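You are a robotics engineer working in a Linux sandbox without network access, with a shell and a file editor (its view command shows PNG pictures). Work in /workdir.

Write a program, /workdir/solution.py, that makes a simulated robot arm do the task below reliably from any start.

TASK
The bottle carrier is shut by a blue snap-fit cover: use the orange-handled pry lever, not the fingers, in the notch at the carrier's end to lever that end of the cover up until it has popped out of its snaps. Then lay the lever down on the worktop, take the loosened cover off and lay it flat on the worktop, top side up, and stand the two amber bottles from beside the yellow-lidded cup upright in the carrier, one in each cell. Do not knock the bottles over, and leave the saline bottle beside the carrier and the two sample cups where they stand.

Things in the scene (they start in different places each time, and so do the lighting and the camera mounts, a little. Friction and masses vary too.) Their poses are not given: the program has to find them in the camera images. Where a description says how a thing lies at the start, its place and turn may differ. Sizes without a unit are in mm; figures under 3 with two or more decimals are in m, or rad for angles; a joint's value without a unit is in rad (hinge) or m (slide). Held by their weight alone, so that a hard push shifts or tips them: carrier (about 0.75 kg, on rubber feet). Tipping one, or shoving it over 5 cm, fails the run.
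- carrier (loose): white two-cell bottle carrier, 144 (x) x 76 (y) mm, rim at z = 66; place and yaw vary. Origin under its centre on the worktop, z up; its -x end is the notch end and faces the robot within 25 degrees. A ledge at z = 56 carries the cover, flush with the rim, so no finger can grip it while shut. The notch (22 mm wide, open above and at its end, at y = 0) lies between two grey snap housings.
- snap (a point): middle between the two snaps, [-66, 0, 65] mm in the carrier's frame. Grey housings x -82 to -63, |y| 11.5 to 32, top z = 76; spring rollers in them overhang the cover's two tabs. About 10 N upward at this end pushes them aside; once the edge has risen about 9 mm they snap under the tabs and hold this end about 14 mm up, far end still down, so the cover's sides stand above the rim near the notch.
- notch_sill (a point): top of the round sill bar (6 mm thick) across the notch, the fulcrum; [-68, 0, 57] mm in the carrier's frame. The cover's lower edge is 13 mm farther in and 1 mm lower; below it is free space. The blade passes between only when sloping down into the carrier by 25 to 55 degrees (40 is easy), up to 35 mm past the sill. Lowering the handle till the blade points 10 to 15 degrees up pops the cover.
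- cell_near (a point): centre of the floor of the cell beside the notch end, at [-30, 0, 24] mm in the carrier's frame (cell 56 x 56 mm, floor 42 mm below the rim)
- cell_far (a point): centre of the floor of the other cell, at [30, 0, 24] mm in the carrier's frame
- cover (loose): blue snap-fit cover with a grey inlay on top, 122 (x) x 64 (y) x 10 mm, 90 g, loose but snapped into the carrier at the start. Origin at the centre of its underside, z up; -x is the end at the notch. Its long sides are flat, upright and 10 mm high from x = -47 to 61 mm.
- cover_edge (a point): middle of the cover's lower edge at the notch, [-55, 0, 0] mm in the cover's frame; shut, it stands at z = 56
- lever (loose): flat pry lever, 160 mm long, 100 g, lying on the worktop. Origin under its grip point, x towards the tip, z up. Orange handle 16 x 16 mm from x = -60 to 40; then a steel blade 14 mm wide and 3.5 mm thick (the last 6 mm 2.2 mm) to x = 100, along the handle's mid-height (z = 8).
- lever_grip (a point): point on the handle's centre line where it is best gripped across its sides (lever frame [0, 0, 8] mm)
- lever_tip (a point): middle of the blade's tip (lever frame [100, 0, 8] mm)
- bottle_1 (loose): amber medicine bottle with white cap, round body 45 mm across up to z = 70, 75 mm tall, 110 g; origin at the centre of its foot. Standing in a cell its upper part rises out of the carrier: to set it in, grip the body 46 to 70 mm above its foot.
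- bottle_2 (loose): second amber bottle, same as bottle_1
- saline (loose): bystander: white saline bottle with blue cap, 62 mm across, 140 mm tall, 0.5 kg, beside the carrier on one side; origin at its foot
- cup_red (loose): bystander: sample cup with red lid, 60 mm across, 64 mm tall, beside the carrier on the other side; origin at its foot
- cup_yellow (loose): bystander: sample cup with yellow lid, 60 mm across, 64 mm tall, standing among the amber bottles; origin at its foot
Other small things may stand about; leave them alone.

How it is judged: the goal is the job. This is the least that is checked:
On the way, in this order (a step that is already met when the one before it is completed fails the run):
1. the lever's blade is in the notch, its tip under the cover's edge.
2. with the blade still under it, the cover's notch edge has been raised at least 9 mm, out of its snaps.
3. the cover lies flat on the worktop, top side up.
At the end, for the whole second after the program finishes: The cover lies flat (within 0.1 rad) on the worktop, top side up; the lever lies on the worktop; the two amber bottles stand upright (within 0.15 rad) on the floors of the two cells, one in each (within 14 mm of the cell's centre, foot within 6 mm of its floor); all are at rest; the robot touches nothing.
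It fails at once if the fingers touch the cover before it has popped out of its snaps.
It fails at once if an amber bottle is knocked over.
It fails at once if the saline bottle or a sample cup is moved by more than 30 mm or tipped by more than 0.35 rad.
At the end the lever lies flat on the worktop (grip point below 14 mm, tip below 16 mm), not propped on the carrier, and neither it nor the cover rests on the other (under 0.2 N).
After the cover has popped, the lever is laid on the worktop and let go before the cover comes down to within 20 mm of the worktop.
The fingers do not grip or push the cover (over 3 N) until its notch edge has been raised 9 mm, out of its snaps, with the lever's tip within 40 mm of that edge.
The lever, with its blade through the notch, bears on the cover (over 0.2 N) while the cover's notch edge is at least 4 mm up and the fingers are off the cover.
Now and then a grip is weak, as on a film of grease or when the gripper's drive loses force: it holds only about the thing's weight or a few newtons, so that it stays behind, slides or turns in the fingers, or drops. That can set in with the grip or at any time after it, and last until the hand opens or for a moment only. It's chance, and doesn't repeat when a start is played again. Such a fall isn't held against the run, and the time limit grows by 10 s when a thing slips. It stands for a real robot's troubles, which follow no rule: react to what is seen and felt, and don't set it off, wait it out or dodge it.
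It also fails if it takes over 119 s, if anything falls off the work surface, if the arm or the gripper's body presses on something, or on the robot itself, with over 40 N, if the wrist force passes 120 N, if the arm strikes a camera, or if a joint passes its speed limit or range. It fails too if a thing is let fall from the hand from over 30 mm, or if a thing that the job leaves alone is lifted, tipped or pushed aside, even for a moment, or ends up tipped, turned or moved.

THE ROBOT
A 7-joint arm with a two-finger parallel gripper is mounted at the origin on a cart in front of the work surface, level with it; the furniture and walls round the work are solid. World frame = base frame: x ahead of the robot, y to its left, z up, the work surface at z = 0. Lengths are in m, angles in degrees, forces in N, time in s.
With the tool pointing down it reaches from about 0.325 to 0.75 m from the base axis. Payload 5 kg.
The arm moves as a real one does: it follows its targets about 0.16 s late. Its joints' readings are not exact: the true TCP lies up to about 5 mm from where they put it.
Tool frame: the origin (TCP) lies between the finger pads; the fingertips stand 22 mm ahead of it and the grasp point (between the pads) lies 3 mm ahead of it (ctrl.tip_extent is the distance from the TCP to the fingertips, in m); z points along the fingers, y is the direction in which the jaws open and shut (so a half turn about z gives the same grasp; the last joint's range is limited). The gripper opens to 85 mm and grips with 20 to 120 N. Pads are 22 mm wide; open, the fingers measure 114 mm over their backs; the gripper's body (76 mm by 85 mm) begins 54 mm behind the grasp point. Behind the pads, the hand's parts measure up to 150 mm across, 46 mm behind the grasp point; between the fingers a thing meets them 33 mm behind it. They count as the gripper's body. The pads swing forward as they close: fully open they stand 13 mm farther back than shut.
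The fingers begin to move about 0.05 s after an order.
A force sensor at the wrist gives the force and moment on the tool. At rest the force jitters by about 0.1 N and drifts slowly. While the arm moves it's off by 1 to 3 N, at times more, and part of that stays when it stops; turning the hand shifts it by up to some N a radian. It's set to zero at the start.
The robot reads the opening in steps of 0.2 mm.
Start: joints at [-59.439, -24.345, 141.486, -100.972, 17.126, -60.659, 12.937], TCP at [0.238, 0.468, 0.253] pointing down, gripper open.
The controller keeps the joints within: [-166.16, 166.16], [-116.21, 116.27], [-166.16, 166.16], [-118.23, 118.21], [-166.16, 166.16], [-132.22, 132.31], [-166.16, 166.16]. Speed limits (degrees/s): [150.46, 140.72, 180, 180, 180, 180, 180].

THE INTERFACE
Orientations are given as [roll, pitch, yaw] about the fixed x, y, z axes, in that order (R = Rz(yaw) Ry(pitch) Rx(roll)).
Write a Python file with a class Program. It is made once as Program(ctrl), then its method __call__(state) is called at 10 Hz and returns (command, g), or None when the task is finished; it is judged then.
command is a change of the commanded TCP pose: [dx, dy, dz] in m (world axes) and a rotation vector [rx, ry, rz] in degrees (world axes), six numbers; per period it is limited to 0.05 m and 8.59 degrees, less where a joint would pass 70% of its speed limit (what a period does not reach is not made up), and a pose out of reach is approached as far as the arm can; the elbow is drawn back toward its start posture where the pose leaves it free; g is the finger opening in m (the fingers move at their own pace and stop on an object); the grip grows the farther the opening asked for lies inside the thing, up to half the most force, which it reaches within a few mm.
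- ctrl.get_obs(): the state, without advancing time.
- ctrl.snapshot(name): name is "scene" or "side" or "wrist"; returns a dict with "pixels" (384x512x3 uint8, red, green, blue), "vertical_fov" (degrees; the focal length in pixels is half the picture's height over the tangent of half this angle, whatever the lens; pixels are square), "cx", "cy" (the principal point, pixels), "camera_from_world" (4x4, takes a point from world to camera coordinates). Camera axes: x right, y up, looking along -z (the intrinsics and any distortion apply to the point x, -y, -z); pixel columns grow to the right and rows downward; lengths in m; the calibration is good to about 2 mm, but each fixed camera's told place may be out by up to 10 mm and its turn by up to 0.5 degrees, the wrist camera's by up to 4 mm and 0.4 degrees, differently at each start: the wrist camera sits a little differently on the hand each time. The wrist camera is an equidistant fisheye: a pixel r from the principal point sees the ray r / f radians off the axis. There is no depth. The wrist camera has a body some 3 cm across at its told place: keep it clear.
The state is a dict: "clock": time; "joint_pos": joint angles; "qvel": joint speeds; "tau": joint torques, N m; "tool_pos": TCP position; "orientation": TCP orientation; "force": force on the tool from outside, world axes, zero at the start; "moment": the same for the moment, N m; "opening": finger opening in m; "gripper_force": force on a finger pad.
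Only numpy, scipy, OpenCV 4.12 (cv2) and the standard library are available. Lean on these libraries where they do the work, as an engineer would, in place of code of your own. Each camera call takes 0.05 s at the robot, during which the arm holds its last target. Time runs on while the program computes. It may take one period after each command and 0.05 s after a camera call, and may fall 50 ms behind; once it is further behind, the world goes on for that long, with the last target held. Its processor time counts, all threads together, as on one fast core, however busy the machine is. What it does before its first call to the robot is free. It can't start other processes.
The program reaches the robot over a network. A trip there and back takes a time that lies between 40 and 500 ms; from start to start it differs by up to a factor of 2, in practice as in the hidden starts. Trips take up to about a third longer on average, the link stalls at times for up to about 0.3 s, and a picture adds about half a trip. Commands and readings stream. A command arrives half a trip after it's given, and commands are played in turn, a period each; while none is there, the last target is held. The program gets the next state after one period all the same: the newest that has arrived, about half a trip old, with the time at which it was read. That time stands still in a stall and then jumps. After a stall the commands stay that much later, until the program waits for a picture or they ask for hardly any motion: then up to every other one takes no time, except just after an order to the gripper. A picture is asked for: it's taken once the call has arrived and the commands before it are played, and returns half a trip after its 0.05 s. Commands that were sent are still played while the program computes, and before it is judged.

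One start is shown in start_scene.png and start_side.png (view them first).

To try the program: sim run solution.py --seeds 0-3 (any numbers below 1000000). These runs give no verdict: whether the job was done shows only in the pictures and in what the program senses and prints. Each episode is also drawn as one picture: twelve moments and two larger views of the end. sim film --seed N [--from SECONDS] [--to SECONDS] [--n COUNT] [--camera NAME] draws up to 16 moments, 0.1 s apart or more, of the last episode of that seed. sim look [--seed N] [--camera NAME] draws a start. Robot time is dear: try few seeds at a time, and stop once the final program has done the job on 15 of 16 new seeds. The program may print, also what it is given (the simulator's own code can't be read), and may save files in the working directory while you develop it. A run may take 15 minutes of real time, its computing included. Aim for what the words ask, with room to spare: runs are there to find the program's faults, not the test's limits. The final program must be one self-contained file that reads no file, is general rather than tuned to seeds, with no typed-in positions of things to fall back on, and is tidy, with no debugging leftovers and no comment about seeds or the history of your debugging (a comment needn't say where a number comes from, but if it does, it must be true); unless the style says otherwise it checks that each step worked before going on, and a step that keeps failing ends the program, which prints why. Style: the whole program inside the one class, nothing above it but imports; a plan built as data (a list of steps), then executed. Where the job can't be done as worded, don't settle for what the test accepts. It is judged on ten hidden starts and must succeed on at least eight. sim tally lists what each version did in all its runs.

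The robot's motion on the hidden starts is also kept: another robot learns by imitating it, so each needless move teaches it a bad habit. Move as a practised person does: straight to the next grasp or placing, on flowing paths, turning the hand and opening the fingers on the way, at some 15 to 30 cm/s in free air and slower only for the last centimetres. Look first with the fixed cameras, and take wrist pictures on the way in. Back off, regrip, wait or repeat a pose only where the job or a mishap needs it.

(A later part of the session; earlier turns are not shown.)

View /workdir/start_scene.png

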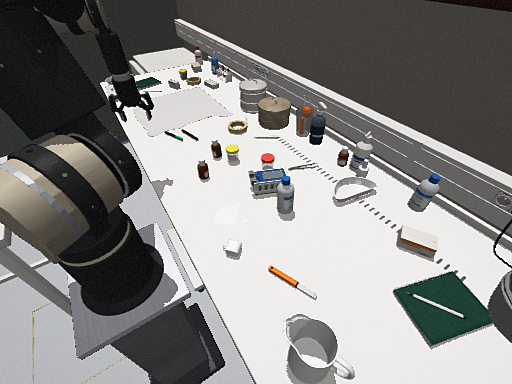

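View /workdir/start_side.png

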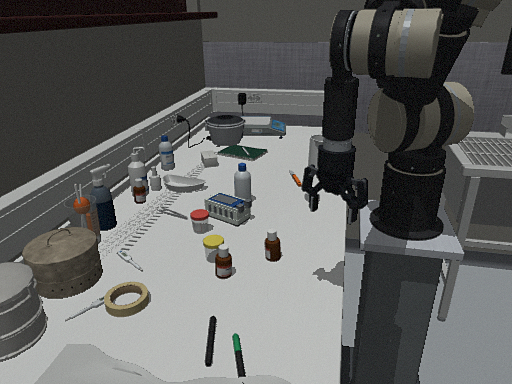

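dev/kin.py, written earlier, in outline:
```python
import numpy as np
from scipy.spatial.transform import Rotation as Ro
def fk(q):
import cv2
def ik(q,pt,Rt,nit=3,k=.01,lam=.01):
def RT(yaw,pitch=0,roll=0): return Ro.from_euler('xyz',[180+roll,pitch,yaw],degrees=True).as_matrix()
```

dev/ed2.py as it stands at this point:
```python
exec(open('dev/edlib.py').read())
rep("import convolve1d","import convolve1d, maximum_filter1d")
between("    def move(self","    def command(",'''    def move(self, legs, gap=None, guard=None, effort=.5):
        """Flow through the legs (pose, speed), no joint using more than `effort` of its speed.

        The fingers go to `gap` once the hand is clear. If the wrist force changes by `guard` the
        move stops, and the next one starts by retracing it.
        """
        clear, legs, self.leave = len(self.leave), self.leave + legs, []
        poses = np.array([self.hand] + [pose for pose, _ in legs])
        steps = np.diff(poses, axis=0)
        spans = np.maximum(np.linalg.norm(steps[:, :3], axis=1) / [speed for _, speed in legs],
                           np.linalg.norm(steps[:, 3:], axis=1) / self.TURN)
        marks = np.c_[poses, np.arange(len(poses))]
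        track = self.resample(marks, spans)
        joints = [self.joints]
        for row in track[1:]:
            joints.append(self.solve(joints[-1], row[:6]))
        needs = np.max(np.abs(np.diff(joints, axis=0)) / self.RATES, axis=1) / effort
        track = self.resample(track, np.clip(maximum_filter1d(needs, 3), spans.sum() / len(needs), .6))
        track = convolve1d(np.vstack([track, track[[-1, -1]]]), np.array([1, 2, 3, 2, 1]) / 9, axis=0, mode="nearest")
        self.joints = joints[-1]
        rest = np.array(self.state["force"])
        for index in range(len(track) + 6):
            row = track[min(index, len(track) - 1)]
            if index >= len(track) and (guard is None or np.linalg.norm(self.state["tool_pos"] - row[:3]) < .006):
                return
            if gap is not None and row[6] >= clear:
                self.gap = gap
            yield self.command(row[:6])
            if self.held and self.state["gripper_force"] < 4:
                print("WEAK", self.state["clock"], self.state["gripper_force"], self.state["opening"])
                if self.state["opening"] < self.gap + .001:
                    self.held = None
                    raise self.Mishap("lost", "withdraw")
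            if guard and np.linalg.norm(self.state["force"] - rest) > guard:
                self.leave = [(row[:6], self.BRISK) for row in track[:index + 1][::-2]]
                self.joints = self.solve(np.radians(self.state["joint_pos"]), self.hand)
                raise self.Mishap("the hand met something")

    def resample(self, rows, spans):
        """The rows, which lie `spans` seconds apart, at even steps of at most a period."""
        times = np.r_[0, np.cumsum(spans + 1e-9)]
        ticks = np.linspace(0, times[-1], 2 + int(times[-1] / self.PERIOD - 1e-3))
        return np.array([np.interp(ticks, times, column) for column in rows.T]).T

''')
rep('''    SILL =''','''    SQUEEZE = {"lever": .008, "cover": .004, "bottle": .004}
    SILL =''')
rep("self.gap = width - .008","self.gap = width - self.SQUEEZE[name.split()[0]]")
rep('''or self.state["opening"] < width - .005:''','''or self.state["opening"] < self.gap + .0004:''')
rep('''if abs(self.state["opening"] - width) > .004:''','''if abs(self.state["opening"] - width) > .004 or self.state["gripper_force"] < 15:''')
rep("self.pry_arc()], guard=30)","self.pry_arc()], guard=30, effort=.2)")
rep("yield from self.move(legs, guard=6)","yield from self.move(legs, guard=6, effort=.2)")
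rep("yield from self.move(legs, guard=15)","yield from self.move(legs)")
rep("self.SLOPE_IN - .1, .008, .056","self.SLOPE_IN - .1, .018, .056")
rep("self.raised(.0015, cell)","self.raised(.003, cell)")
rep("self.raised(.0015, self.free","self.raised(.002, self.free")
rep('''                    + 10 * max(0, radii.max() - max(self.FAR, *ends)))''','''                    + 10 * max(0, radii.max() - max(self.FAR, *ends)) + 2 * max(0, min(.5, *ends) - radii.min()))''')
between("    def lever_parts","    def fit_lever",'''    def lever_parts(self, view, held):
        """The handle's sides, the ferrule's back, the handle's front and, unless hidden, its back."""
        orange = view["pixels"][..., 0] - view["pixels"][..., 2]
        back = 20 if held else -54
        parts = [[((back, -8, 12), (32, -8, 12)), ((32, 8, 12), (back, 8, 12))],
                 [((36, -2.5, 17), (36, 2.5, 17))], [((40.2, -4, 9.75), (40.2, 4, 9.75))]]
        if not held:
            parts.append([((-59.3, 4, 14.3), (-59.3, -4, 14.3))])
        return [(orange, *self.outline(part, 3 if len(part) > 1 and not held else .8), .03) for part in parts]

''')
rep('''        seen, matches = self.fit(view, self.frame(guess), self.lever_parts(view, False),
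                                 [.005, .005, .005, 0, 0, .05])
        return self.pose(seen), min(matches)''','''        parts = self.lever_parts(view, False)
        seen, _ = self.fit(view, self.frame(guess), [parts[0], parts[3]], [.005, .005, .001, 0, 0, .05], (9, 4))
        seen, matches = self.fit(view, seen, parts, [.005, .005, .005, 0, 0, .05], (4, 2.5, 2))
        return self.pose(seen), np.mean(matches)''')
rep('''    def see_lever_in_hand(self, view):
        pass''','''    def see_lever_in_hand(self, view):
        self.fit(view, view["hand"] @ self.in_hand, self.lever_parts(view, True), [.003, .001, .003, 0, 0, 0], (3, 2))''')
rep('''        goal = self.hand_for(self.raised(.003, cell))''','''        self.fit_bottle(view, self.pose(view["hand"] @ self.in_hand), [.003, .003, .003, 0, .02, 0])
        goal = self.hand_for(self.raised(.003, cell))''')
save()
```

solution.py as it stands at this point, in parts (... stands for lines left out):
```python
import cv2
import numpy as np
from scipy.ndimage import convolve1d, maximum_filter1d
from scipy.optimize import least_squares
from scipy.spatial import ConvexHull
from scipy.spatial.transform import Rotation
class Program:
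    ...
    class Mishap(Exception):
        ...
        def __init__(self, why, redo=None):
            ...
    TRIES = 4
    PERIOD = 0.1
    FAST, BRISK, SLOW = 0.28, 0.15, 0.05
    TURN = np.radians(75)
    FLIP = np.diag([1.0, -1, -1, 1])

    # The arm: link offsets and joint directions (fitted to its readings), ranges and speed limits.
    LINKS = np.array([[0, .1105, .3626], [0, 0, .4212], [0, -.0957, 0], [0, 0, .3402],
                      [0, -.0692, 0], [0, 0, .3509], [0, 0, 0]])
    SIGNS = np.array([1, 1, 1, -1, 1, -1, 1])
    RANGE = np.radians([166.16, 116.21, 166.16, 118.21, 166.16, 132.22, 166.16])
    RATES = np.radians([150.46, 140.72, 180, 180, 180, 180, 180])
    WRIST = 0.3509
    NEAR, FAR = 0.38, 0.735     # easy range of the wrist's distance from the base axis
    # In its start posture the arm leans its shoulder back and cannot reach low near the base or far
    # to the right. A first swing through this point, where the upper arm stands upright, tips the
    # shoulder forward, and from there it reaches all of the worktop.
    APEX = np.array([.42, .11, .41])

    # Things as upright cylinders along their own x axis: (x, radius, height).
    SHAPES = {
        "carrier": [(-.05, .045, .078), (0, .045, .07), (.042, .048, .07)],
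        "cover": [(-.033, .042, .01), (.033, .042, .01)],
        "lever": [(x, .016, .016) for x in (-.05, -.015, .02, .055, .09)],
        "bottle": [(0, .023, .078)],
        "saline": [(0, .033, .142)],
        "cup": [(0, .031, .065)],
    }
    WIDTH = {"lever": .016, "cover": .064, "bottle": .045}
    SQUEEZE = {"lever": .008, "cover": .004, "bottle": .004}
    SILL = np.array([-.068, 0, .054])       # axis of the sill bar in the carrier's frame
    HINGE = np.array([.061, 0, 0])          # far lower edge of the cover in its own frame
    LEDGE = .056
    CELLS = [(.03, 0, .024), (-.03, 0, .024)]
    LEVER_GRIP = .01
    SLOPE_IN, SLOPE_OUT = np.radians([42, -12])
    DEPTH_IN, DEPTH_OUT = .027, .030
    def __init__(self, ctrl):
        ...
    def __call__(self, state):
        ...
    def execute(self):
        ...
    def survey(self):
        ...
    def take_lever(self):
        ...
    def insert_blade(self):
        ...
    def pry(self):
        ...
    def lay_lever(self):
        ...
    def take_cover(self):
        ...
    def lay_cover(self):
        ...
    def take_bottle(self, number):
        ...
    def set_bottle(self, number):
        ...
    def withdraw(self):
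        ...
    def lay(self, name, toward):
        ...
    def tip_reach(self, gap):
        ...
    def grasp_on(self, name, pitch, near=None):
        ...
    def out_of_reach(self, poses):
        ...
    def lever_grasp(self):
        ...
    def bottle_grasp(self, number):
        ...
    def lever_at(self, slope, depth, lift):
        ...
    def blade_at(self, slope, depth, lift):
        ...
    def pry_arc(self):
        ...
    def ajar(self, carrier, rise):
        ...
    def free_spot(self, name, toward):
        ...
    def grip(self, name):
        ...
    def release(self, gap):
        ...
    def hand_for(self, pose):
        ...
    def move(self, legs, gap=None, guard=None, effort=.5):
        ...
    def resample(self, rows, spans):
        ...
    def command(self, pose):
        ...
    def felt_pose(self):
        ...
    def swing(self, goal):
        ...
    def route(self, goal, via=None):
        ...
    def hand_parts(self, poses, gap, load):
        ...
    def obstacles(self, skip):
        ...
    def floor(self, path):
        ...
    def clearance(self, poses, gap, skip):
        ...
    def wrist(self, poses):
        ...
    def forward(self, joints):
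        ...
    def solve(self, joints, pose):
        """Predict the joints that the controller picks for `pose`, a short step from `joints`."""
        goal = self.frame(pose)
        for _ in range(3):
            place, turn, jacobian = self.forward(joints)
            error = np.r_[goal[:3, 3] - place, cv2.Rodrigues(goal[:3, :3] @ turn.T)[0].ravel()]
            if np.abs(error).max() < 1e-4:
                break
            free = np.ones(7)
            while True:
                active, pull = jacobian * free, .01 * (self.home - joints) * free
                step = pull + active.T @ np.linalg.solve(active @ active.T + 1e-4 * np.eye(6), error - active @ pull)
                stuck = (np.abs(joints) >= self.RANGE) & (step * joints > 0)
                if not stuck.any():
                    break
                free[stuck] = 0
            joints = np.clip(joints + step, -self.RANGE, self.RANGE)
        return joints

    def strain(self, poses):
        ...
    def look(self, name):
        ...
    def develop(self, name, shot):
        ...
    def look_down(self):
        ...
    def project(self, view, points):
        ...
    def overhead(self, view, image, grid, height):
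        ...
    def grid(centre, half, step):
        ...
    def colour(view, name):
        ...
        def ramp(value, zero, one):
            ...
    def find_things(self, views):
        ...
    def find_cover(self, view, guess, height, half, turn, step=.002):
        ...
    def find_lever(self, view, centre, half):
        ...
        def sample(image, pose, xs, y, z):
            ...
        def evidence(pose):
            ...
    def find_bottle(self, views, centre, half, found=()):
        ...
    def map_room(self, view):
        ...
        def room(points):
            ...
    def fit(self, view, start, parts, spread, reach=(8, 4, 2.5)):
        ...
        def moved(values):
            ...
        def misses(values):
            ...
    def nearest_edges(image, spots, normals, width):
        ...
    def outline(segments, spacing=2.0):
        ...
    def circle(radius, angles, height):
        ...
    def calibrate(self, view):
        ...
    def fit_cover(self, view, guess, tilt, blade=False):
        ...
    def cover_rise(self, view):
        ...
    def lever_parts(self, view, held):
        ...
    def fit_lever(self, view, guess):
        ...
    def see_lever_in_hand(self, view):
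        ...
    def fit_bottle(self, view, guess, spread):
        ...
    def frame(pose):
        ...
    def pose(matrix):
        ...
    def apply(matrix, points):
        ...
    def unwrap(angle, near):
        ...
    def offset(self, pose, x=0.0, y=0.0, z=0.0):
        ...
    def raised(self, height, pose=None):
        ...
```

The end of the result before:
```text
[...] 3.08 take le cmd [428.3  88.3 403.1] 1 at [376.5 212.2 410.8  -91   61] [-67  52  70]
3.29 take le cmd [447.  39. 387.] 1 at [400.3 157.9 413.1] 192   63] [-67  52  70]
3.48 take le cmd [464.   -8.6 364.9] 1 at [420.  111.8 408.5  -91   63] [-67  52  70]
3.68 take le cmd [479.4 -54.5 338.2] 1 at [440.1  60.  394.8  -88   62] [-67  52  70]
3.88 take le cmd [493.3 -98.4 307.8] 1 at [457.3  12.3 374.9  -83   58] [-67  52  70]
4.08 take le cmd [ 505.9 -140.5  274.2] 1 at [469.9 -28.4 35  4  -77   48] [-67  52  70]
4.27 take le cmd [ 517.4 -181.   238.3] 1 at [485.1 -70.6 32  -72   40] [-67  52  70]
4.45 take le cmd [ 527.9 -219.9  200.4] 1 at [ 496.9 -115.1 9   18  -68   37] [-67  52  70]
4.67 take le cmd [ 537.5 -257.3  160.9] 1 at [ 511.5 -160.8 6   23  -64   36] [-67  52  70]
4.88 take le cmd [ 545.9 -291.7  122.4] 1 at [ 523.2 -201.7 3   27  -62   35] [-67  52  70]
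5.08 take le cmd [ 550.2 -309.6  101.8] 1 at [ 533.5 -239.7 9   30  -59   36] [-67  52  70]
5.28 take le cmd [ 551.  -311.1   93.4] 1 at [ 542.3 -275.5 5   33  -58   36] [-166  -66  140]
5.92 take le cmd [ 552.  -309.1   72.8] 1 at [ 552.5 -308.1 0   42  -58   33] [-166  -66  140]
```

```bash
cd /workdir; cat > dev/fitik3.py <<'E'
import pickle,sys,glob,itertools;sys.path.insert(0,'dev')
from kin import *
from multiprocessing import Pool
from scipy.spatial import cKDTree
np.set_printoptions(precision=2,suppress=True,linewidth=200)
F=np.diag([1.,-1,-1]);runs=[]
log=pickle.load(open('data/p1.pkl','rb'))[0]
runs.append(([l[1] for l in log],[l[2] for l in log],np.radians([l[0]['joint_pos'] for l in log[:-6]])))
for f,T in (('1f0e5',6.9),('da940',14.5),('c59d6',17),('1e1b9',35)):
    L=[l for l in pickle.load(open(f'data/r_{f}.pkl','rb'))[0] if l[0]['clock']<T]
    runs.append(([l[1][:3] for l in L],[Ro.from_euler('xyz',l[1][3:]).as_matrix()@F for l in L],np.radians([l[0]['joint_pos'] for l in L])))
p0,R0,_=fk(Q0)
def sim(a):
    lam,k,nit,w,tol,mask,exact=a;out=[];W=np.array([1,1,1,w,w,w]);mask=np.array(mask)
    for P,RR,Qm in runs:
        P=[p0]+P;RR=[R0]+RR;q=Q0.copy();Qs=[q]
        for i in range(len(P)-1):
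            p,R,_=fk(q);pt=p+P[i+1]-P[i];Rt=RR[i+1]@RR[i].T@R;qn=q.copy()
            if i and s<=1 and np.abs(e).max()<1e-3: pt=pto+P[i+1]-P[i];Rt=RR[i+1]@RR[i].T@Rto
            pto,Rto=pt,Rt
            for it in range(nit):
                p,R,J=fk(qn);e=np.r_[pt-p,cv2.Rodrigues(Rt@R.T)[0].ravel()]*W;J=J*W[:,None]
                if np.abs(e).max()<tol: break
                free=np.ones(7)
                for rep in range(3):
                    Jf=J*free;A=Jf@Jf.T;pull=k*(Q0-qn)*free*mask
                    dq=Jf.T@np.linalg.solve(A+lam**2*np.eye(6),e)+pull-Jf.T@np.linalg.solve(A+(1e-8 if exact else lam**2)*np.eye(6),Jf@pull)
                    bad=(np.abs(qn)>=LIM-1e-6)&(dq*qn>0)&(free>0)
                    if not bad.any(): break
                    free[bad]=0
                qn=np.clip(qn+dq,-LIM,LIM)
            s=np.abs((qn-q)/(VM*.07)).max();qn=q+(qn-q)/max(1,s);Qs+=list(np.linspace(q,qn,5)[1:]);q=qn
        out.append(np.degrees(cKDTree(Qs).query(Qm)[0].mean()))
    return np.mean(np.log(out)),a,np.array(out)
if __name__=='__main__':
    A=list(itertools.product([.01,.03,.05],[.01,.02,.05],[3,8],[1],[1e-4],[(1,)*7,(0,1,1,1,1,1,0),(0,0,1,0,0,0,0),(0,1,1,1,1,0,0),(0,1,1,1,0,0,0),(0,0,1,0,1,0,0)],[1]))
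    for x in sorted(Pool(4).map(sim,A),key=lambda r:r[0])[:14]:print(x)
E
time OMP_NUM_THREADS=1 python3 dev/fitik3.py
```

```text
(np.float64(1.8877861291519011), (0.05, 0.02, 8, 1, 0.0001, (0, 1, 1, 1, 1, 1, 0), 1), array([12.18, 35.18,  3.86,  2.53,  3.  ]))
(np.float64(2.0195257851676582), (0.01, 0.02, 3, 1, 0.0001, (0, 1, 1, 1, 1, 1, 0), 1), array([ 6.92,  3.15, 81.38,  3.32,  4.13]))
(np.float64(2.037678585106404), (0.01, 0.02, 8, 1, 0.0001, (0, 1, 1, 1, 1, 1, 0), 1), array([ 7.64,  3.15, 81.38,  3.32,  4.09]))
(np.float64(2.0543878621352274), (0.03, 0.02, 8, 1, 0.0001, (0, 1, 1, 1, 1, 1, 0), 1), array([13.6 ,  2.24, 81.18,  3.1 ,  3.77]))
(np.float64(2.1285858314988952), (0.05, 0.02, 8, 1, 0.0001, (1, 1, 1, 1, 1, 1, 1), 1), array([16.98, 39.86,  4.62,  2.36,  5.68]))
(np.float64(2.1625358783408872), (0.05, 0.02, 8, 1, 0.0001, (0, 1, 1, 1, 1, 0, 0), 1), array([11.35,  1.96, 81.06,  5.39,  5.11]))
(np.float64(2.181211012890638), (0.03, 0.02, 3, 1, 0.0001, (0, 1, 1, 1, 1, 1, 0), 1), array([24.11,  2.37, 81.27,  3.13,  3.76]))
(np.float64(2.2039604953767746), (0.01, 0.02, 3, 1, 0.0001, (0, 1, 1, 1, 1, 0, 0), 1), array([ 7.11,  3.25, 82.02,  6.08,  5.31]))
(np.float64(2.2250382506004396), (0.01, 0.05, 3, 1, 0.0001, (1, 1, 1, 1, 1, 1, 1), 1), array([19.18, 44.45,  4.73,  2.83,  5.94]))
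(np.float64(2.2716229279393785), (0.03, 0.02, 8, 1, 0.0001, (0, 1, 1, 1, 1, 0, 0), 1), array([13.55,  2.4 , 81.9 ,  5.93,  5.43]))
(np.float64(2.276265187245053), (0.05, 0.02, 3, 1, 0.0001, (0, 1, 1, 1, 1, 1, 0), 1), array([32.71,  2.67, 80.86,  3.01,  4.12]))
(np.float64(2.287355599082425), (0.01, 0.05, 8, 1, 0.0001, (1, 1, 1, 1, 1, 1, 1), 1), array([20.51, 44.45,  4.81,  2.89,  7.32]))
(np.float64(2.3064246389317304), (0.03, 0.05, 8, 1, 0.0001, (1, 1, 1, 1, 1, 1, 1), 1), array([22.18, 45.38,  4.83,  2.87,  7.3 ]))
(np.float64(2.307837330402575), (0.03, 0.05, 3, 1, 0.0001, (1, 1, 1, 1, 1, 1, 1), 1), array([29.04, 45.15,  4.56,  2.87,  5.99]))

real	0m14.010s
user	0m50.942s
sys	0m0.179s
```

```bash
cd /workdir; cat > dev/swing.py <<'E'
import sys,itertools;sys.path.insert(0,'dev');sys.path.insert(0,'.')
from kin import *
from multiprocessing import Pool
from scipy.interpolate import CubicSpline
np.set_printoptions(precision=3,suppress=True,linewidth=200)
M0=np.array([0,1,1,1,1,1,0]);M1=np.ones(7)
models=[(.05,.04,8,M0),(.05,.02,8,M0),(.01,.02,3,M0),(.03,.05,8,M1),(.01,.01,3,M1)]
goals=[((.55,-.31,.09),-69,1),((.5,-.2,.09),100,10),((.47,-.42,.09),-99,2),((.58,-.38,.09),-170,0),((.45,-.3,.09),0,12)]
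def ik2(q,pt,Rt,m):
    lam,k,nit,mask=m;qn=q
    for it in range(nit):
        p,R,J=fk(qn);e=np.r_[pt-p,cv2.Rodrigues(Rt@R.T)[0].ravel()]
        if np.abs(e).max()<1e-4: break
        free=np.ones(7)
        for rep in range(3):
            Jf=J*free;A=Jf@Jf.T;pull=k*(Q0-qn)*free*mask
            dq=pull+Jf.T@(np.linalg.solve(A+lam**2*np.eye(6),e)-np.linalg.solve(A+1e-8*np.eye(6),Jf@pull))
            bad=(np.abs(qn)>=LIM-1e-6)&(dq*qn>0)&(free>0)
            if not bad.any(): break
            free[bad]=0
        qn=np.clip(qn+dq,-LIM,LIM)
    return qn
p0=fk(Q0)[0]
def one(V,m,g,v=False):
    K=np.vstack([p0,V,g[0]]);s=np.r_[0,np.cumsum(np.linalg.norm(np.diff(K,axis=0),axis=1))];n=int(s[-1]/.025)
    P=CubicSpline(s/s[-1],K,bc_type='natural')(np.linspace(0,1,n+1));q=Q0;T=0;mx=0;j3=0
    for i in range(1,n+1):
        u=i/n;qn=ik2(q,P[i],RT(63+u*(g[1]-63),u*g[2]),m);r=np.abs((qn-q)/VM/.1).max();T+=.1*max(.9,r/.5);mx=max(mx,r)
        if q[1]<.35<=qn[1]: j3=qn[2]
        q=qn
        if v and i%2==0: print(P[i],np.degrees(q).round(),round(r,2))
        if r>1.6: return False,T,mx,9
    return q[1]>0 and q[0]>-2.2 and q[5]<0 and np.linalg.norm(fk(q)[0]-P[-1])<.005,T,mx,j3
def vias(x): return np.array([[r*np.cos(np.radians(a)),r*np.sin(np.radians(a)),z] for r,a,z in np.reshape(x,(-1,3))])
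def ev(x):
    R=[]
    for m in models:
        for g in goals:
            r=one(vias(x),m,g)
            if not r[0]: return 100-len(R),x,None
            R.append(r[1:])
    R=np.array(R);return R[:,0].mean()+R[:,1].max()+R[:,2].max(),x,(R[:,0].mean(),R[:,1].max(),np.degrees(R[:,2].max()))
if __name__=='__main__':
    rng=np.random.default_rng(0);lo=np.array([.3,10,.24,.33,-30,.3]);hi=np.array([.45,50,.4,.55,20,.48])
    with Pool(4) as p:
        res=sorted(p.map(ev,list(rng.uniform(lo,hi,(1200,6))),1),key=lambda r:r[0])
        for it in range(3):
            res=sorted(res[:20]+p.map(ev,[res[i%8][1]+rng.normal(size=6)*(hi-lo)*.1 for i in range(120)],1),key=lambda r:r[0])
    for r in res[:15]: print(round(r[0],2),r[1],r[2] and np.round(r[2],2))
    one(vias(res[0][1]),models[1],goals[0],True)
E
time OMP_NUM_THREADS=1 python3 dev/swing.py
```

```text
85 [ 0.328 41.557  0.386  0.527 16.057  0.359] None
85 [ 0.331 53.572  0.369  0.563 20.589  0.324] None
85 [ 0.324 50.429  0.38   0.565 21.608  0.361] None
85 [ 0.33  48.983  0.395  0.569 23.768  0.381] None
85 [ 0.333 44.127  0.407  0.515 19.988  0.327] None
85 [ 0.331 46.148  0.405  0.533 26.678  0.345] None
85 [ 0.329 49.587  0.418  0.568 18.694  0.37 ] None
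85 [ 0.329 41.032  0.388  0.572 14.55   0.313] None
85 [ 0.334 44.152  0.394  0.569 21.493  0.344] None
85 [ 0.329 49.289  0.373  0.558 20.912  0.339] None
85 [ 0.331 46.776  0.39   0.568 18.719  0.328] None
85 [ 0.335 52.578  0.427  0.575 21.497  0.389] None
85 [ 0.336 43.851  0.422  0.517 17.169  0.378] None
85 [ 0.335 48.768  0.427  0.521 16.762  0.316] None
85 [ 0.334 50.691  0.386  0.619 22.799  0.393] None
[0.225 0.414 0.283] [ -43.   -9.  130. -111.    8.  -63.   27.] 0.64
[0.215 0.362 0.312] [ -47.   13.  150. -118.   -7.  -73.   55.] 0.68
[0.211 0.313 0.338] [ -60.   17.  166. -118.   -4.  -79.   63.] 0.32
[0.215 0.271 0.361] [ -54.   28.  166. -118.   -6.  -90.   75.] 0.42
[0.23  0.235 0.378] [ -47.   41.  166. -118.   -9. -102.   89.] 0.46
[0.259 0.209 0.389] [ -51.   43.  166. -118.   -9. -105.   90.] 0.25
[0.301 0.191 0.393] [ -57.   42.  163. -115.  -11. -105.   87.] 0.17
[0.352 0.179 0.392] [ -60.   39.  154. -112.  -16. -103.   82.] 0.27
[0.407 0.17  0.385] [ -60.   34.  142. -108.  -20. -100.   76.] 0.35
[0.46  0.16  0.374] [ -57.   30.  127. -103.  -23.  -96.   70.] 0.43
[0.507 0.146 0.359] [-51.  29. 113. -98. -27. -94.  68.] 0.39
[0.544 0.124 0.341] [-46.  32. 103. -94. -31. -94.  68.] 0.24
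[0.572 0.097 0.321] [-44.  34.  97. -91. -34. -93.  69.] 0.16
[0.59  0.063 0.299] [-44.  36.  92. -90. -36. -91.  71.] 0.11
[0.601 0.024 0.275] [-46.  38.  89. -91. -37. -89.  73.] 0.09
[ 0.604 -0.02   0.25 ] [-48.  39.  86. -92. -39. -86.  75.] 0.1
[ 0.602 -0.067  0.223] [-52.  41.  83. -94. -40. -82.  77.] 0.11
[ 0.596 -0.118  0.194] [-55.  42.  80. -96. -41. -79.  79.] 0.12
[ 0.585 -0.171  0.165] [-59.  44.  77. -97. -43. -76.  80.] 0.11
[ 0.572 -0.226  0.135] [-62.  47.  73. -97. -46. -73.  81.] 0.11
[ 0.558 -0.282  0.105] [-65.  50.  70. -95. -48. -71.  82.] 0.12

real	0m31.394s
user	2m1.655s
sys	0m0.369s
```

```bash
cd /workdir; python3 - <<'E'
s=open('dev/fitik3.py').read()
i=s.index("    A=list(");s=s[:i]+'''    A=list(itertools.product([.01,.03,.05],[.01,.02,.03,.05],[4,12],[.3,1],[1e-3,1e-4,2e-5],[(1,)*7,(0,1,1,1,1,1,0),(0,1,1,1,1,1,1),(1,1,1,1,1,1,0)],[0,1]))
    for x in sorted(Pool(4).map(sim,A,4),key=lambda r:r[2].sum())[:20]:print(x[1:])
'''
open('dev/fitik3.py','w').write(s)
E
time OMP_NUM_THREADS=1 python3 dev/fitik3.py
```

```text
((0.01, 0.03, 12, 0.3, 0.0001, (0, 1, 1, 1, 1, 1, 0), 0), array([11.14,  1.7 ,  3.73,  1.93,  2.39]))
((0.01, 0.03, 4, 0.3, 0.0001, (0, 1, 1, 1, 1, 1, 0), 0), array([12.49,  1.7 ,  3.73,  1.93,  2.39]))
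((0.01, 0.03, 12, 0.3, 0.0001, (0, 1, 1, 1, 1, 1, 0), 1), array([12.93,  1.69,  3.73,  1.88,  2.37]))
((0.01, 0.03, 12, 1, 0.0001, (0, 1, 1, 1, 1, 1, 0), 0), array([10.66,  1.63,  3.86,  1.87,  4.69]))
((0.01, 0.05, 4, 1, 0.001, (0, 1, 1, 1, 1, 1, 0), 0), array([11.59,  2.22,  3.86,  2.17,  3.04]))
((0.01, 0.05, 12, 1, 0.001, (0, 1, 1, 1, 1, 1, 0), 0), array([12.04,  2.22,  3.86,  2.17,  3.04]))
((0.01, 0.05, 4, 1, 0.001, (0, 1, 1, 1, 1, 1, 0), 1), array([12.31,  2.21,  3.83,  2.17,  2.86]))
((0.01, 0.05, 12, 1, 0.001, (0, 1, 1, 1, 1, 1, 0), 1), array([12.41,  2.21,  3.83,  2.17,  2.86]))
((0.03, 0.03, 4, 1, 0.0001, (0, 1, 1, 1, 1, 1, 0), 0), array([14.07,  2.1 ,  2.39,  1.82,  4.09]))
((0.01, 0.03, 12, 1, 0.0001, (0, 1, 1, 1, 1, 1, 0), 1), array([15.5 ,  1.64,  3.84,  1.87,  4.68]))
((0.01, 0.03, 4, 0.3, 0.0001, (0, 1, 1, 1, 1, 1, 0), 1), array([21.89,  1.69,  3.73,  1.88,  2.37]))
((0.03, 0.03, 4, 0.3, 0.0001, (0, 1, 1, 1, 1, 1, 0), 0), array([20.7 ,  2.99,  2.54,  2.2 ,  4.18]))
((0.01, 0.02, 4, 0.3, 2e-05, (0, 1, 1, 1, 1, 1, 1), 0), array([13.84,  4.96,  4.92,  2.91,  7.47]))
((0.01, 0.02, 4, 0.3, 0.0001, (0, 1, 1, 1, 1, 1, 1), 1), array([11.36,  5.39,  5.38,  3.64,  9.2 ]))
((0.05, 0.01, 12, 1, 0.0001, (0, 1, 1, 1, 1, 1, 1), 0), array([11.82,  7.59,  5.08,  3.97,  7.82]))
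((0.01, 0.02, 4, 0.3, 2e-05, (1, 1, 1, 1, 1, 1, 1), 0), array([15.98,  6.81,  6.24,  2.47,  5.35]))
((0.01, 0.03, 4, 1, 0.0001, (0, 1, 1, 1, 1, 1, 0), 1), array([27.31,  1.64,  3.84,  1.87,  3.26]))
((0.01, 0.03, 12, 1, 0.001, (0, 1, 1, 1, 1, 1, 1), 1), array([11.46,  6.57,  7.68,  3.64,  8.67]))
((0.01, 0.03, 4, 1, 0.001, (0, 1, 1, 1, 1, 1, 1), 0), array([10.5 ,  6.57,  9.01,  3.64,  8.68]))
((0.01, 0.03, 4, 1, 0.0001, (0, 1, 1, 1, 1, 1, 0), 0), array([27.8 ,  1.64,  3.86,  1.87,  3.3 ]))

real	2m55.542s
user	11m35.392s
sys	0m0.162s
```

```bash
cd /workdir; sed -i 's/^models=.*/models=[(.01,.055,4,M0),(.01,.03,4,M0),(.05,.02,8,M0),(.01,.015,3,M0)]/; s/range(3):\n            res/XX/; s/one(vias(res\[0\]\[1\]),models\[1\]/one(vias(res[0][1]),models[1]/; s/for it in range(3):/for it in range(6):/; s/hi=np.array(\[.45,50,.4,.55,20,.48\])/hi=np.array([.5,55,.48,.62,25,.48])/; s/return R\[:,0\].mean()+R\[:,1\].max()+R\[:,2\].max()/return R[:,0].mean()+2*R[:,1].max()/' dev/swing.py; time OMP_NUM_THREADS=1 python3 dev/swing.py
```

```text
99 [  0.325  14.646   0.441   0.35  -12.366   0.34 ] None
100 [ 0.427 22.14   0.25   0.335 14.73   0.464] None
100 [ 0.421 42.827  0.37   0.601 14.872  0.3  ] None
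100 [ 0.471 11.511  0.415  0.381 17.475  0.397] None
100 [ 0.36  29.021  0.247  0.366  6.884  0.416] None
100 [ 0.423 27.265  0.479  0.614  7.705  0.417] None
100 [ 0.438 27.501  0.272  0.539 -1.106  0.356] None
100 [ 0.397 50.027  0.464  0.434  1.434  0.358] None
100 [  0.419  25.206   0.334   0.588 -17.506   0.412] None
100 [ 0.317 47.469  0.429  0.399 18.207  0.311] None
100 [  0.367  16.763   0.348   0.561 -17.315   0.309] None
100 [  0.381  18.933   0.262   0.498 -13.572   0.421] None
100 [ 0.34  52.395  0.328  0.361  4.601  0.467] None
100 [ 0.388 52.957  0.36   0.453  4.112  0.479] None
100 [ 0.49  30.702  0.422  0.474 -0.888  0.441] None
[0.248 0.423 0.292] [ -51.  -14.  133. -106.   12.  -65.   21.] 0.39
[0.258 0.379 0.329] [ -46.    5.  137. -110.   -4.  -74.   42.] 0.82
[0.268 0.334 0.363] [ -55.   14.  150. -110.   -7.  -82.   54.] 0.34
[0.278 0.29  0.393] [ -62.   19.  159. -109.   -7.  -89.   60.] 0.25
[0.287 0.246 0.418] [ -69.   22.  165. -107.   -5.  -94.   65.] 0.24
[0.295 0.201 0.436] [ -70.   29.  166. -107.   -6. -101.   73.] 0.32
[0.303 0.157 0.446] [ -68.   36.  166. -107.   -8. -108.   81.] 0.14
[0.31  0.113 0.447] [ -67.   44.  166. -109.  -10. -113.   88.] 0.19
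[0.316 0.069 0.437] [ -70.   46.  166. -113.   -9. -113.   93.] 0.22
[0.321 0.026 0.416] [ -83.   44.  166. -116.   -9. -107.   87.] 0.45
[ 0.327 -0.016  0.388] [-107.   30.  166. -118.   -6.  -92.   69.] 2.74

real	0m10.152s
user	0m36.934s
sys	0m0.580s
```

```bash
cd /workdir; python3 - <<'E'
s=open('dev/swing.py').read()
i=s.index("def ev(x)");s=s[:i]+'''def ev(x):
    R=[];kk=0
    for k in (.03,.02,.035,.04,.045,.05,.06):
        r=[]
        for g in goals:
            r.append(one(vias(x),(.01,k,4,M0),g))
            if not r[-1][0]: break
        if not r[-1][0]: break
        kk=max(k,kk)
        if k==.03: R=np.array([a[1:] for a in r])
    if not len(R): return 100-len(r),x,None
    return R[:,0].mean()+2*R[:,1].max()-100*kk,x,(kk*100,R[:,0].mean(),R[:,1].max())
if __name__=='__main__':
    rng=np.random.default_rng(0);lo=np.array([.3,0,.24,.35,-30,.2]);hi=np.array([.5,55,.48,.65,30,.48])
    with Pool(4) as p:
        res=sorted(p.map(ev,list(rng.uniform(lo,hi,(2500,6))),1),key=lambda r:r[0])
        for r in res[:12]: print(round(r[0],2),r[1],r[2] and np.round(r[2],2))
        for it in range(6):
            res=sorted(res[:20]+p.map(ev,[res[i%12][1]+rng.normal(size=6)*(hi-lo)*.08 for i in range(160)],1),key=lambda r:r[0])
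    for r in res[:15]: print(round(r[0],2),r[1],r[2] and np.round(r[2],2))
    one(vias(res[0][1]),(.01,.03,4,M0),goals[0],True)
'''
s=s.replace("/.025","/.028")
open('dev/swing.py','w').write(s)
E
time OMP_NUM_THREADS=1 python3 dev/swing.py
```

```text
1.52 [ 0.347 41.784  0.463  0.466 17.143  0.397] [4.5  3.74 1.14]
1.83 [  0.331  18.106   0.417   0.531 -28.635   0.471] [4.5  4.13 1.1 ]
2.04 [ 0.349 36.013  0.44   0.518  8.918  0.325] [4.   3.72 1.16]
2.05 [  0.436  45.345   0.414   0.52  -28.143   0.343] [3.5  3.65 0.95]
2.09 [ 0.377 16.15   0.444  0.596  6.421  0.307] [4.5  4.12 1.23]
2.24 [  0.483  45.667   0.417   0.563 -29.537   0.322] [3.5  3.66 1.04]
2.25 [  0.452  49.896   0.478   0.544 -21.549   0.415] [3.5  3.92 0.91]
2.29 [  0.477  48.871   0.397   0.57  -21.41    0.397] [3.5  3.74 1.02]
2.29 [ 0.377 18.247  0.456  0.622  9.749  0.376] [4.5  4.3  1.25]
2.29 [  0.425  46.139   0.413   0.523 -23.053   0.356] [3.5  3.67 1.06]
2.3 [  0.417  22.107   0.454   0.515 -24.657   0.445] [3.5  3.83 0.99]
2.31 [ 0.457 53.186  0.427  0.43  -8.616  0.423] [3.5  3.64 1.09]
0.77 [ 0.511 61.864  0.424  0.483 -5.725  0.399] [4.5  3.71 0.78]
0.78 [ 0.505 62.229  0.431  0.482 -5.813  0.395] [4.5  3.72 0.78]
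0.84 [ 0.526 62.935  0.412  0.476 -6.844  0.387] [4.5  3.68 0.83]
0.84 [ 0.491 66.191  0.471  0.489 -2.312  0.378] [4.5  3.87 0.73]
0.85 [ 0.476 64.067  0.473  0.478 -6.196  0.397] [4.5  3.84 0.75]
0.88 [ 0.509 62.482  0.468  0.476 -6.736  0.409] [4.5  3.88 0.75]
0.9 [ 0.484 65.476  0.486  0.467 -4.281  0.379] [4.5  3.88 0.76]
0.9 [ 0.522 64.957  0.437  0.491 -8.982  0.372] [4.5 3.8 0.8]
0.91 [ 0.473 63.852  0.438  0.498 -9.606  0.393] [4.5  3.81 0.8 ]
0.91 [ 0.487 69.46   0.485  0.487 -0.391  0.346] [4.5  3.94 0.74]
0.92 [  0.503  60.689   0.435   0.471 -11.033   0.411] [4.5  3.75 0.84]
0.94 [ 0.496 61.051  0.494  0.488 -9.021  0.39 ] [4.5  3.88 0.78]
0.96 [ 0.515 65.387  0.401  0.465 -6.685  0.393] [4.5  3.68 0.89]
0.96 [  0.473  62.309   0.492   0.505 -15.14    0.333] [4.5  3.86 0.8 ]
0.96 [  0.486  63.917   0.434   0.489 -10.4     0.376] [4.5  3.72 0.87]
[0.235 0.468 0.315] [-55. -20. 136. -96.  15. -70.  21.] 0.27
[0.236 0.464 0.373] [-51. -17. 131. -90.  13. -80.  29.] 0.25
[0.241 0.451 0.423] [-48. -14. 127. -84.  11. -87.  36.] 0.21
[0.252 0.426 0.461] [-43.  -8. 123. -82.   7. -94.  43.] 0.22
[0.27  0.39  0.487] [ -38.    8.  130.  -83.   -6. -102.   61.] 0.65
[0.293 0.344 0.503] [ -50.   11.  142.  -83.   -7. -105.   67.] 0.34
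[0.32  0.292 0.509] [ -58.   15.  148.  -85.   -8. -108.   72.] 0.28
[0.348 0.234 0.506] [ -66.   18.  152.  -87.   -8. -109.   74.] 0.27
[0.378 0.174 0.495] [ -74.   20.  152.  -90.   -9. -108.   73.] 0.26
[0.408 0.112 0.477] [ -81.   21.  150.  -93.  -10. -106.   70.] 0.23
[0.437 0.051 0.453] [ -87.   21.  144.  -95.  -12. -102.   66.] 0.18
[ 0.463 -0.007  0.424] [-91.  17. 135. -97. -12. -95.  60.] 0.29
[ 0.485 -0.06   0.391] [-88.  14. 118. -98. -12. -89.  54.] 0.55
[ 0.503 -0.107  0.354] [-80.  19. 104. -99. -18. -86.  56.] 0.29
[ 0.517 -0.149  0.315] [ -76.   25.   96. -100.  -25.  -84.   60.] 0.22
[ 0.527 -0.187  0.273] [ -73.   31.   90. -100.  -31.  -82.   65.] 0.2
[ 0.535 -0.221  0.229] [ -71.   36.   85. -100.  -36.  -79.   69.] 0.19
[ 0.541 -0.252  0.183] [-70.  42.  79. -99. -41. -77.  74.] 0.18
[ 0.546 -0.281  0.137] [-68.  47.  75. -97. -46. -74.  79.] 0.19
[ 0.55 -0.31  0.09] [-67.  52.  70. -95. -50. -72.  83.] 0.19

real	1m37.579s
user	6m21.627s
sys	0m0.575s
```

```bash
cd /workdir; cat > dev/ed3.py <<'E'
exec(open('dev/edlib.py').read())
rep("for _ in range(3):\n            place, turn","for _ in range(4):\n            place, turn")
rep("jacobian * free, .01 * (self.home - joints) * free","jacobian * free, self.PULL * (self.home - joints) * free")
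rep("    WRIST = 0.3509\n","    PULL = np.array([0, .03, .03, .03, .03, .03, 0])    # share of the way to the start posture per solver step\n    WRIST = 0.3509\n")
save()
E
python3 dev/ed3.py; cat > dev/swing2.py <<'E'
exec(open('dev/swing.py').read().split('def one')[0])
from solution import Program
class Ctl: tip_extent=.022
goals+=[((.43,-.3,.09),-100,9),((.6,-.42,.09),140,0),((.54,-.15,.09),-100,0),((.42,-.3,.09),-200,10)]
def ev(x):
    r,a,z=x;out=[];TT=[];MX=[]
    cmds=[]
    for g in goals:
        p=Program(Ctl());p.home=p.joints=Q0;p.hand=np.r_[p0,0,0,np.radians(63.08)];p.at={'cup':np.array([.9,.9,0,0,0,0])};p.state={'force':np.zeros(3)}
        goal=np.r_[g[0],0,np.radians([g[2],g[1]])];H=[]
        for c in p.move(p.route(goal,vias(x)[0]),effort=.65): H.append(p.hand)
        cmds.append(H);TT.append(len(H)*.1)
    for k in (.02,.03,.036,.042,.05):
        n=0
        for H in cmds:
            q=Q0;mx=0
            for h in H:
                qn=ik2(q,h[:3],RT(np.degrees(h[5]),np.degrees(h[4])),(.01,k,4,M0));mx=max(mx,np.abs((qn-q)/VM/.1).max());q=qn
            n+=q[1]>0 and q[0]>-2.2 and q[5]<0
            if k==.03: MX.append(mx)
        out.append(int(n))
    return x,out,round(np.mean(TT),1),round(max(MX),2)
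if __name__=='__main__':
    for r in Pool(4).map(ev,list(itertools.product([.4,.44,.48,.52],[10,20,30],[.42,.46,.5,.54]))): print(*r)
E
time OMP_NUM_THREADS=1 python3 dev/swing2.py
```

```text
multiprocessing.pool.RemoteTraceback: 
"""
Traceback (most recent call last):
  File "/workdir/dev/swing2.py", line 11, in ev
    for c in p.move(p.route(goal,vias(x)[0]),effort=.65): H.append(p.hand)
                                 ^^^^
NameError: name 'vias' is not defined
"""

The above exception was the direct cause of the following exception:

Traceback (most recent call last):
  File "/workdir/dev/swing2.py", line 24, in <module>
    for r in Pool(4).map(ev,list(itertools.product([.4,.44,.48,.52],[10,20,30],[.42,.46,.5,.54]))): print(*r)
             ~~~~~~~~~~~^^^^^^^^^^^^^^^^^^^^^^^^^^^^^^^^^^^^^^^^^^^^^^^^^^^^^^^^^^^^^^^^^^^^^^^^^^
NameError: name 'vias' is not defined

real	0m0.717s
user	0m0.583s
sys	0m0.115s
```

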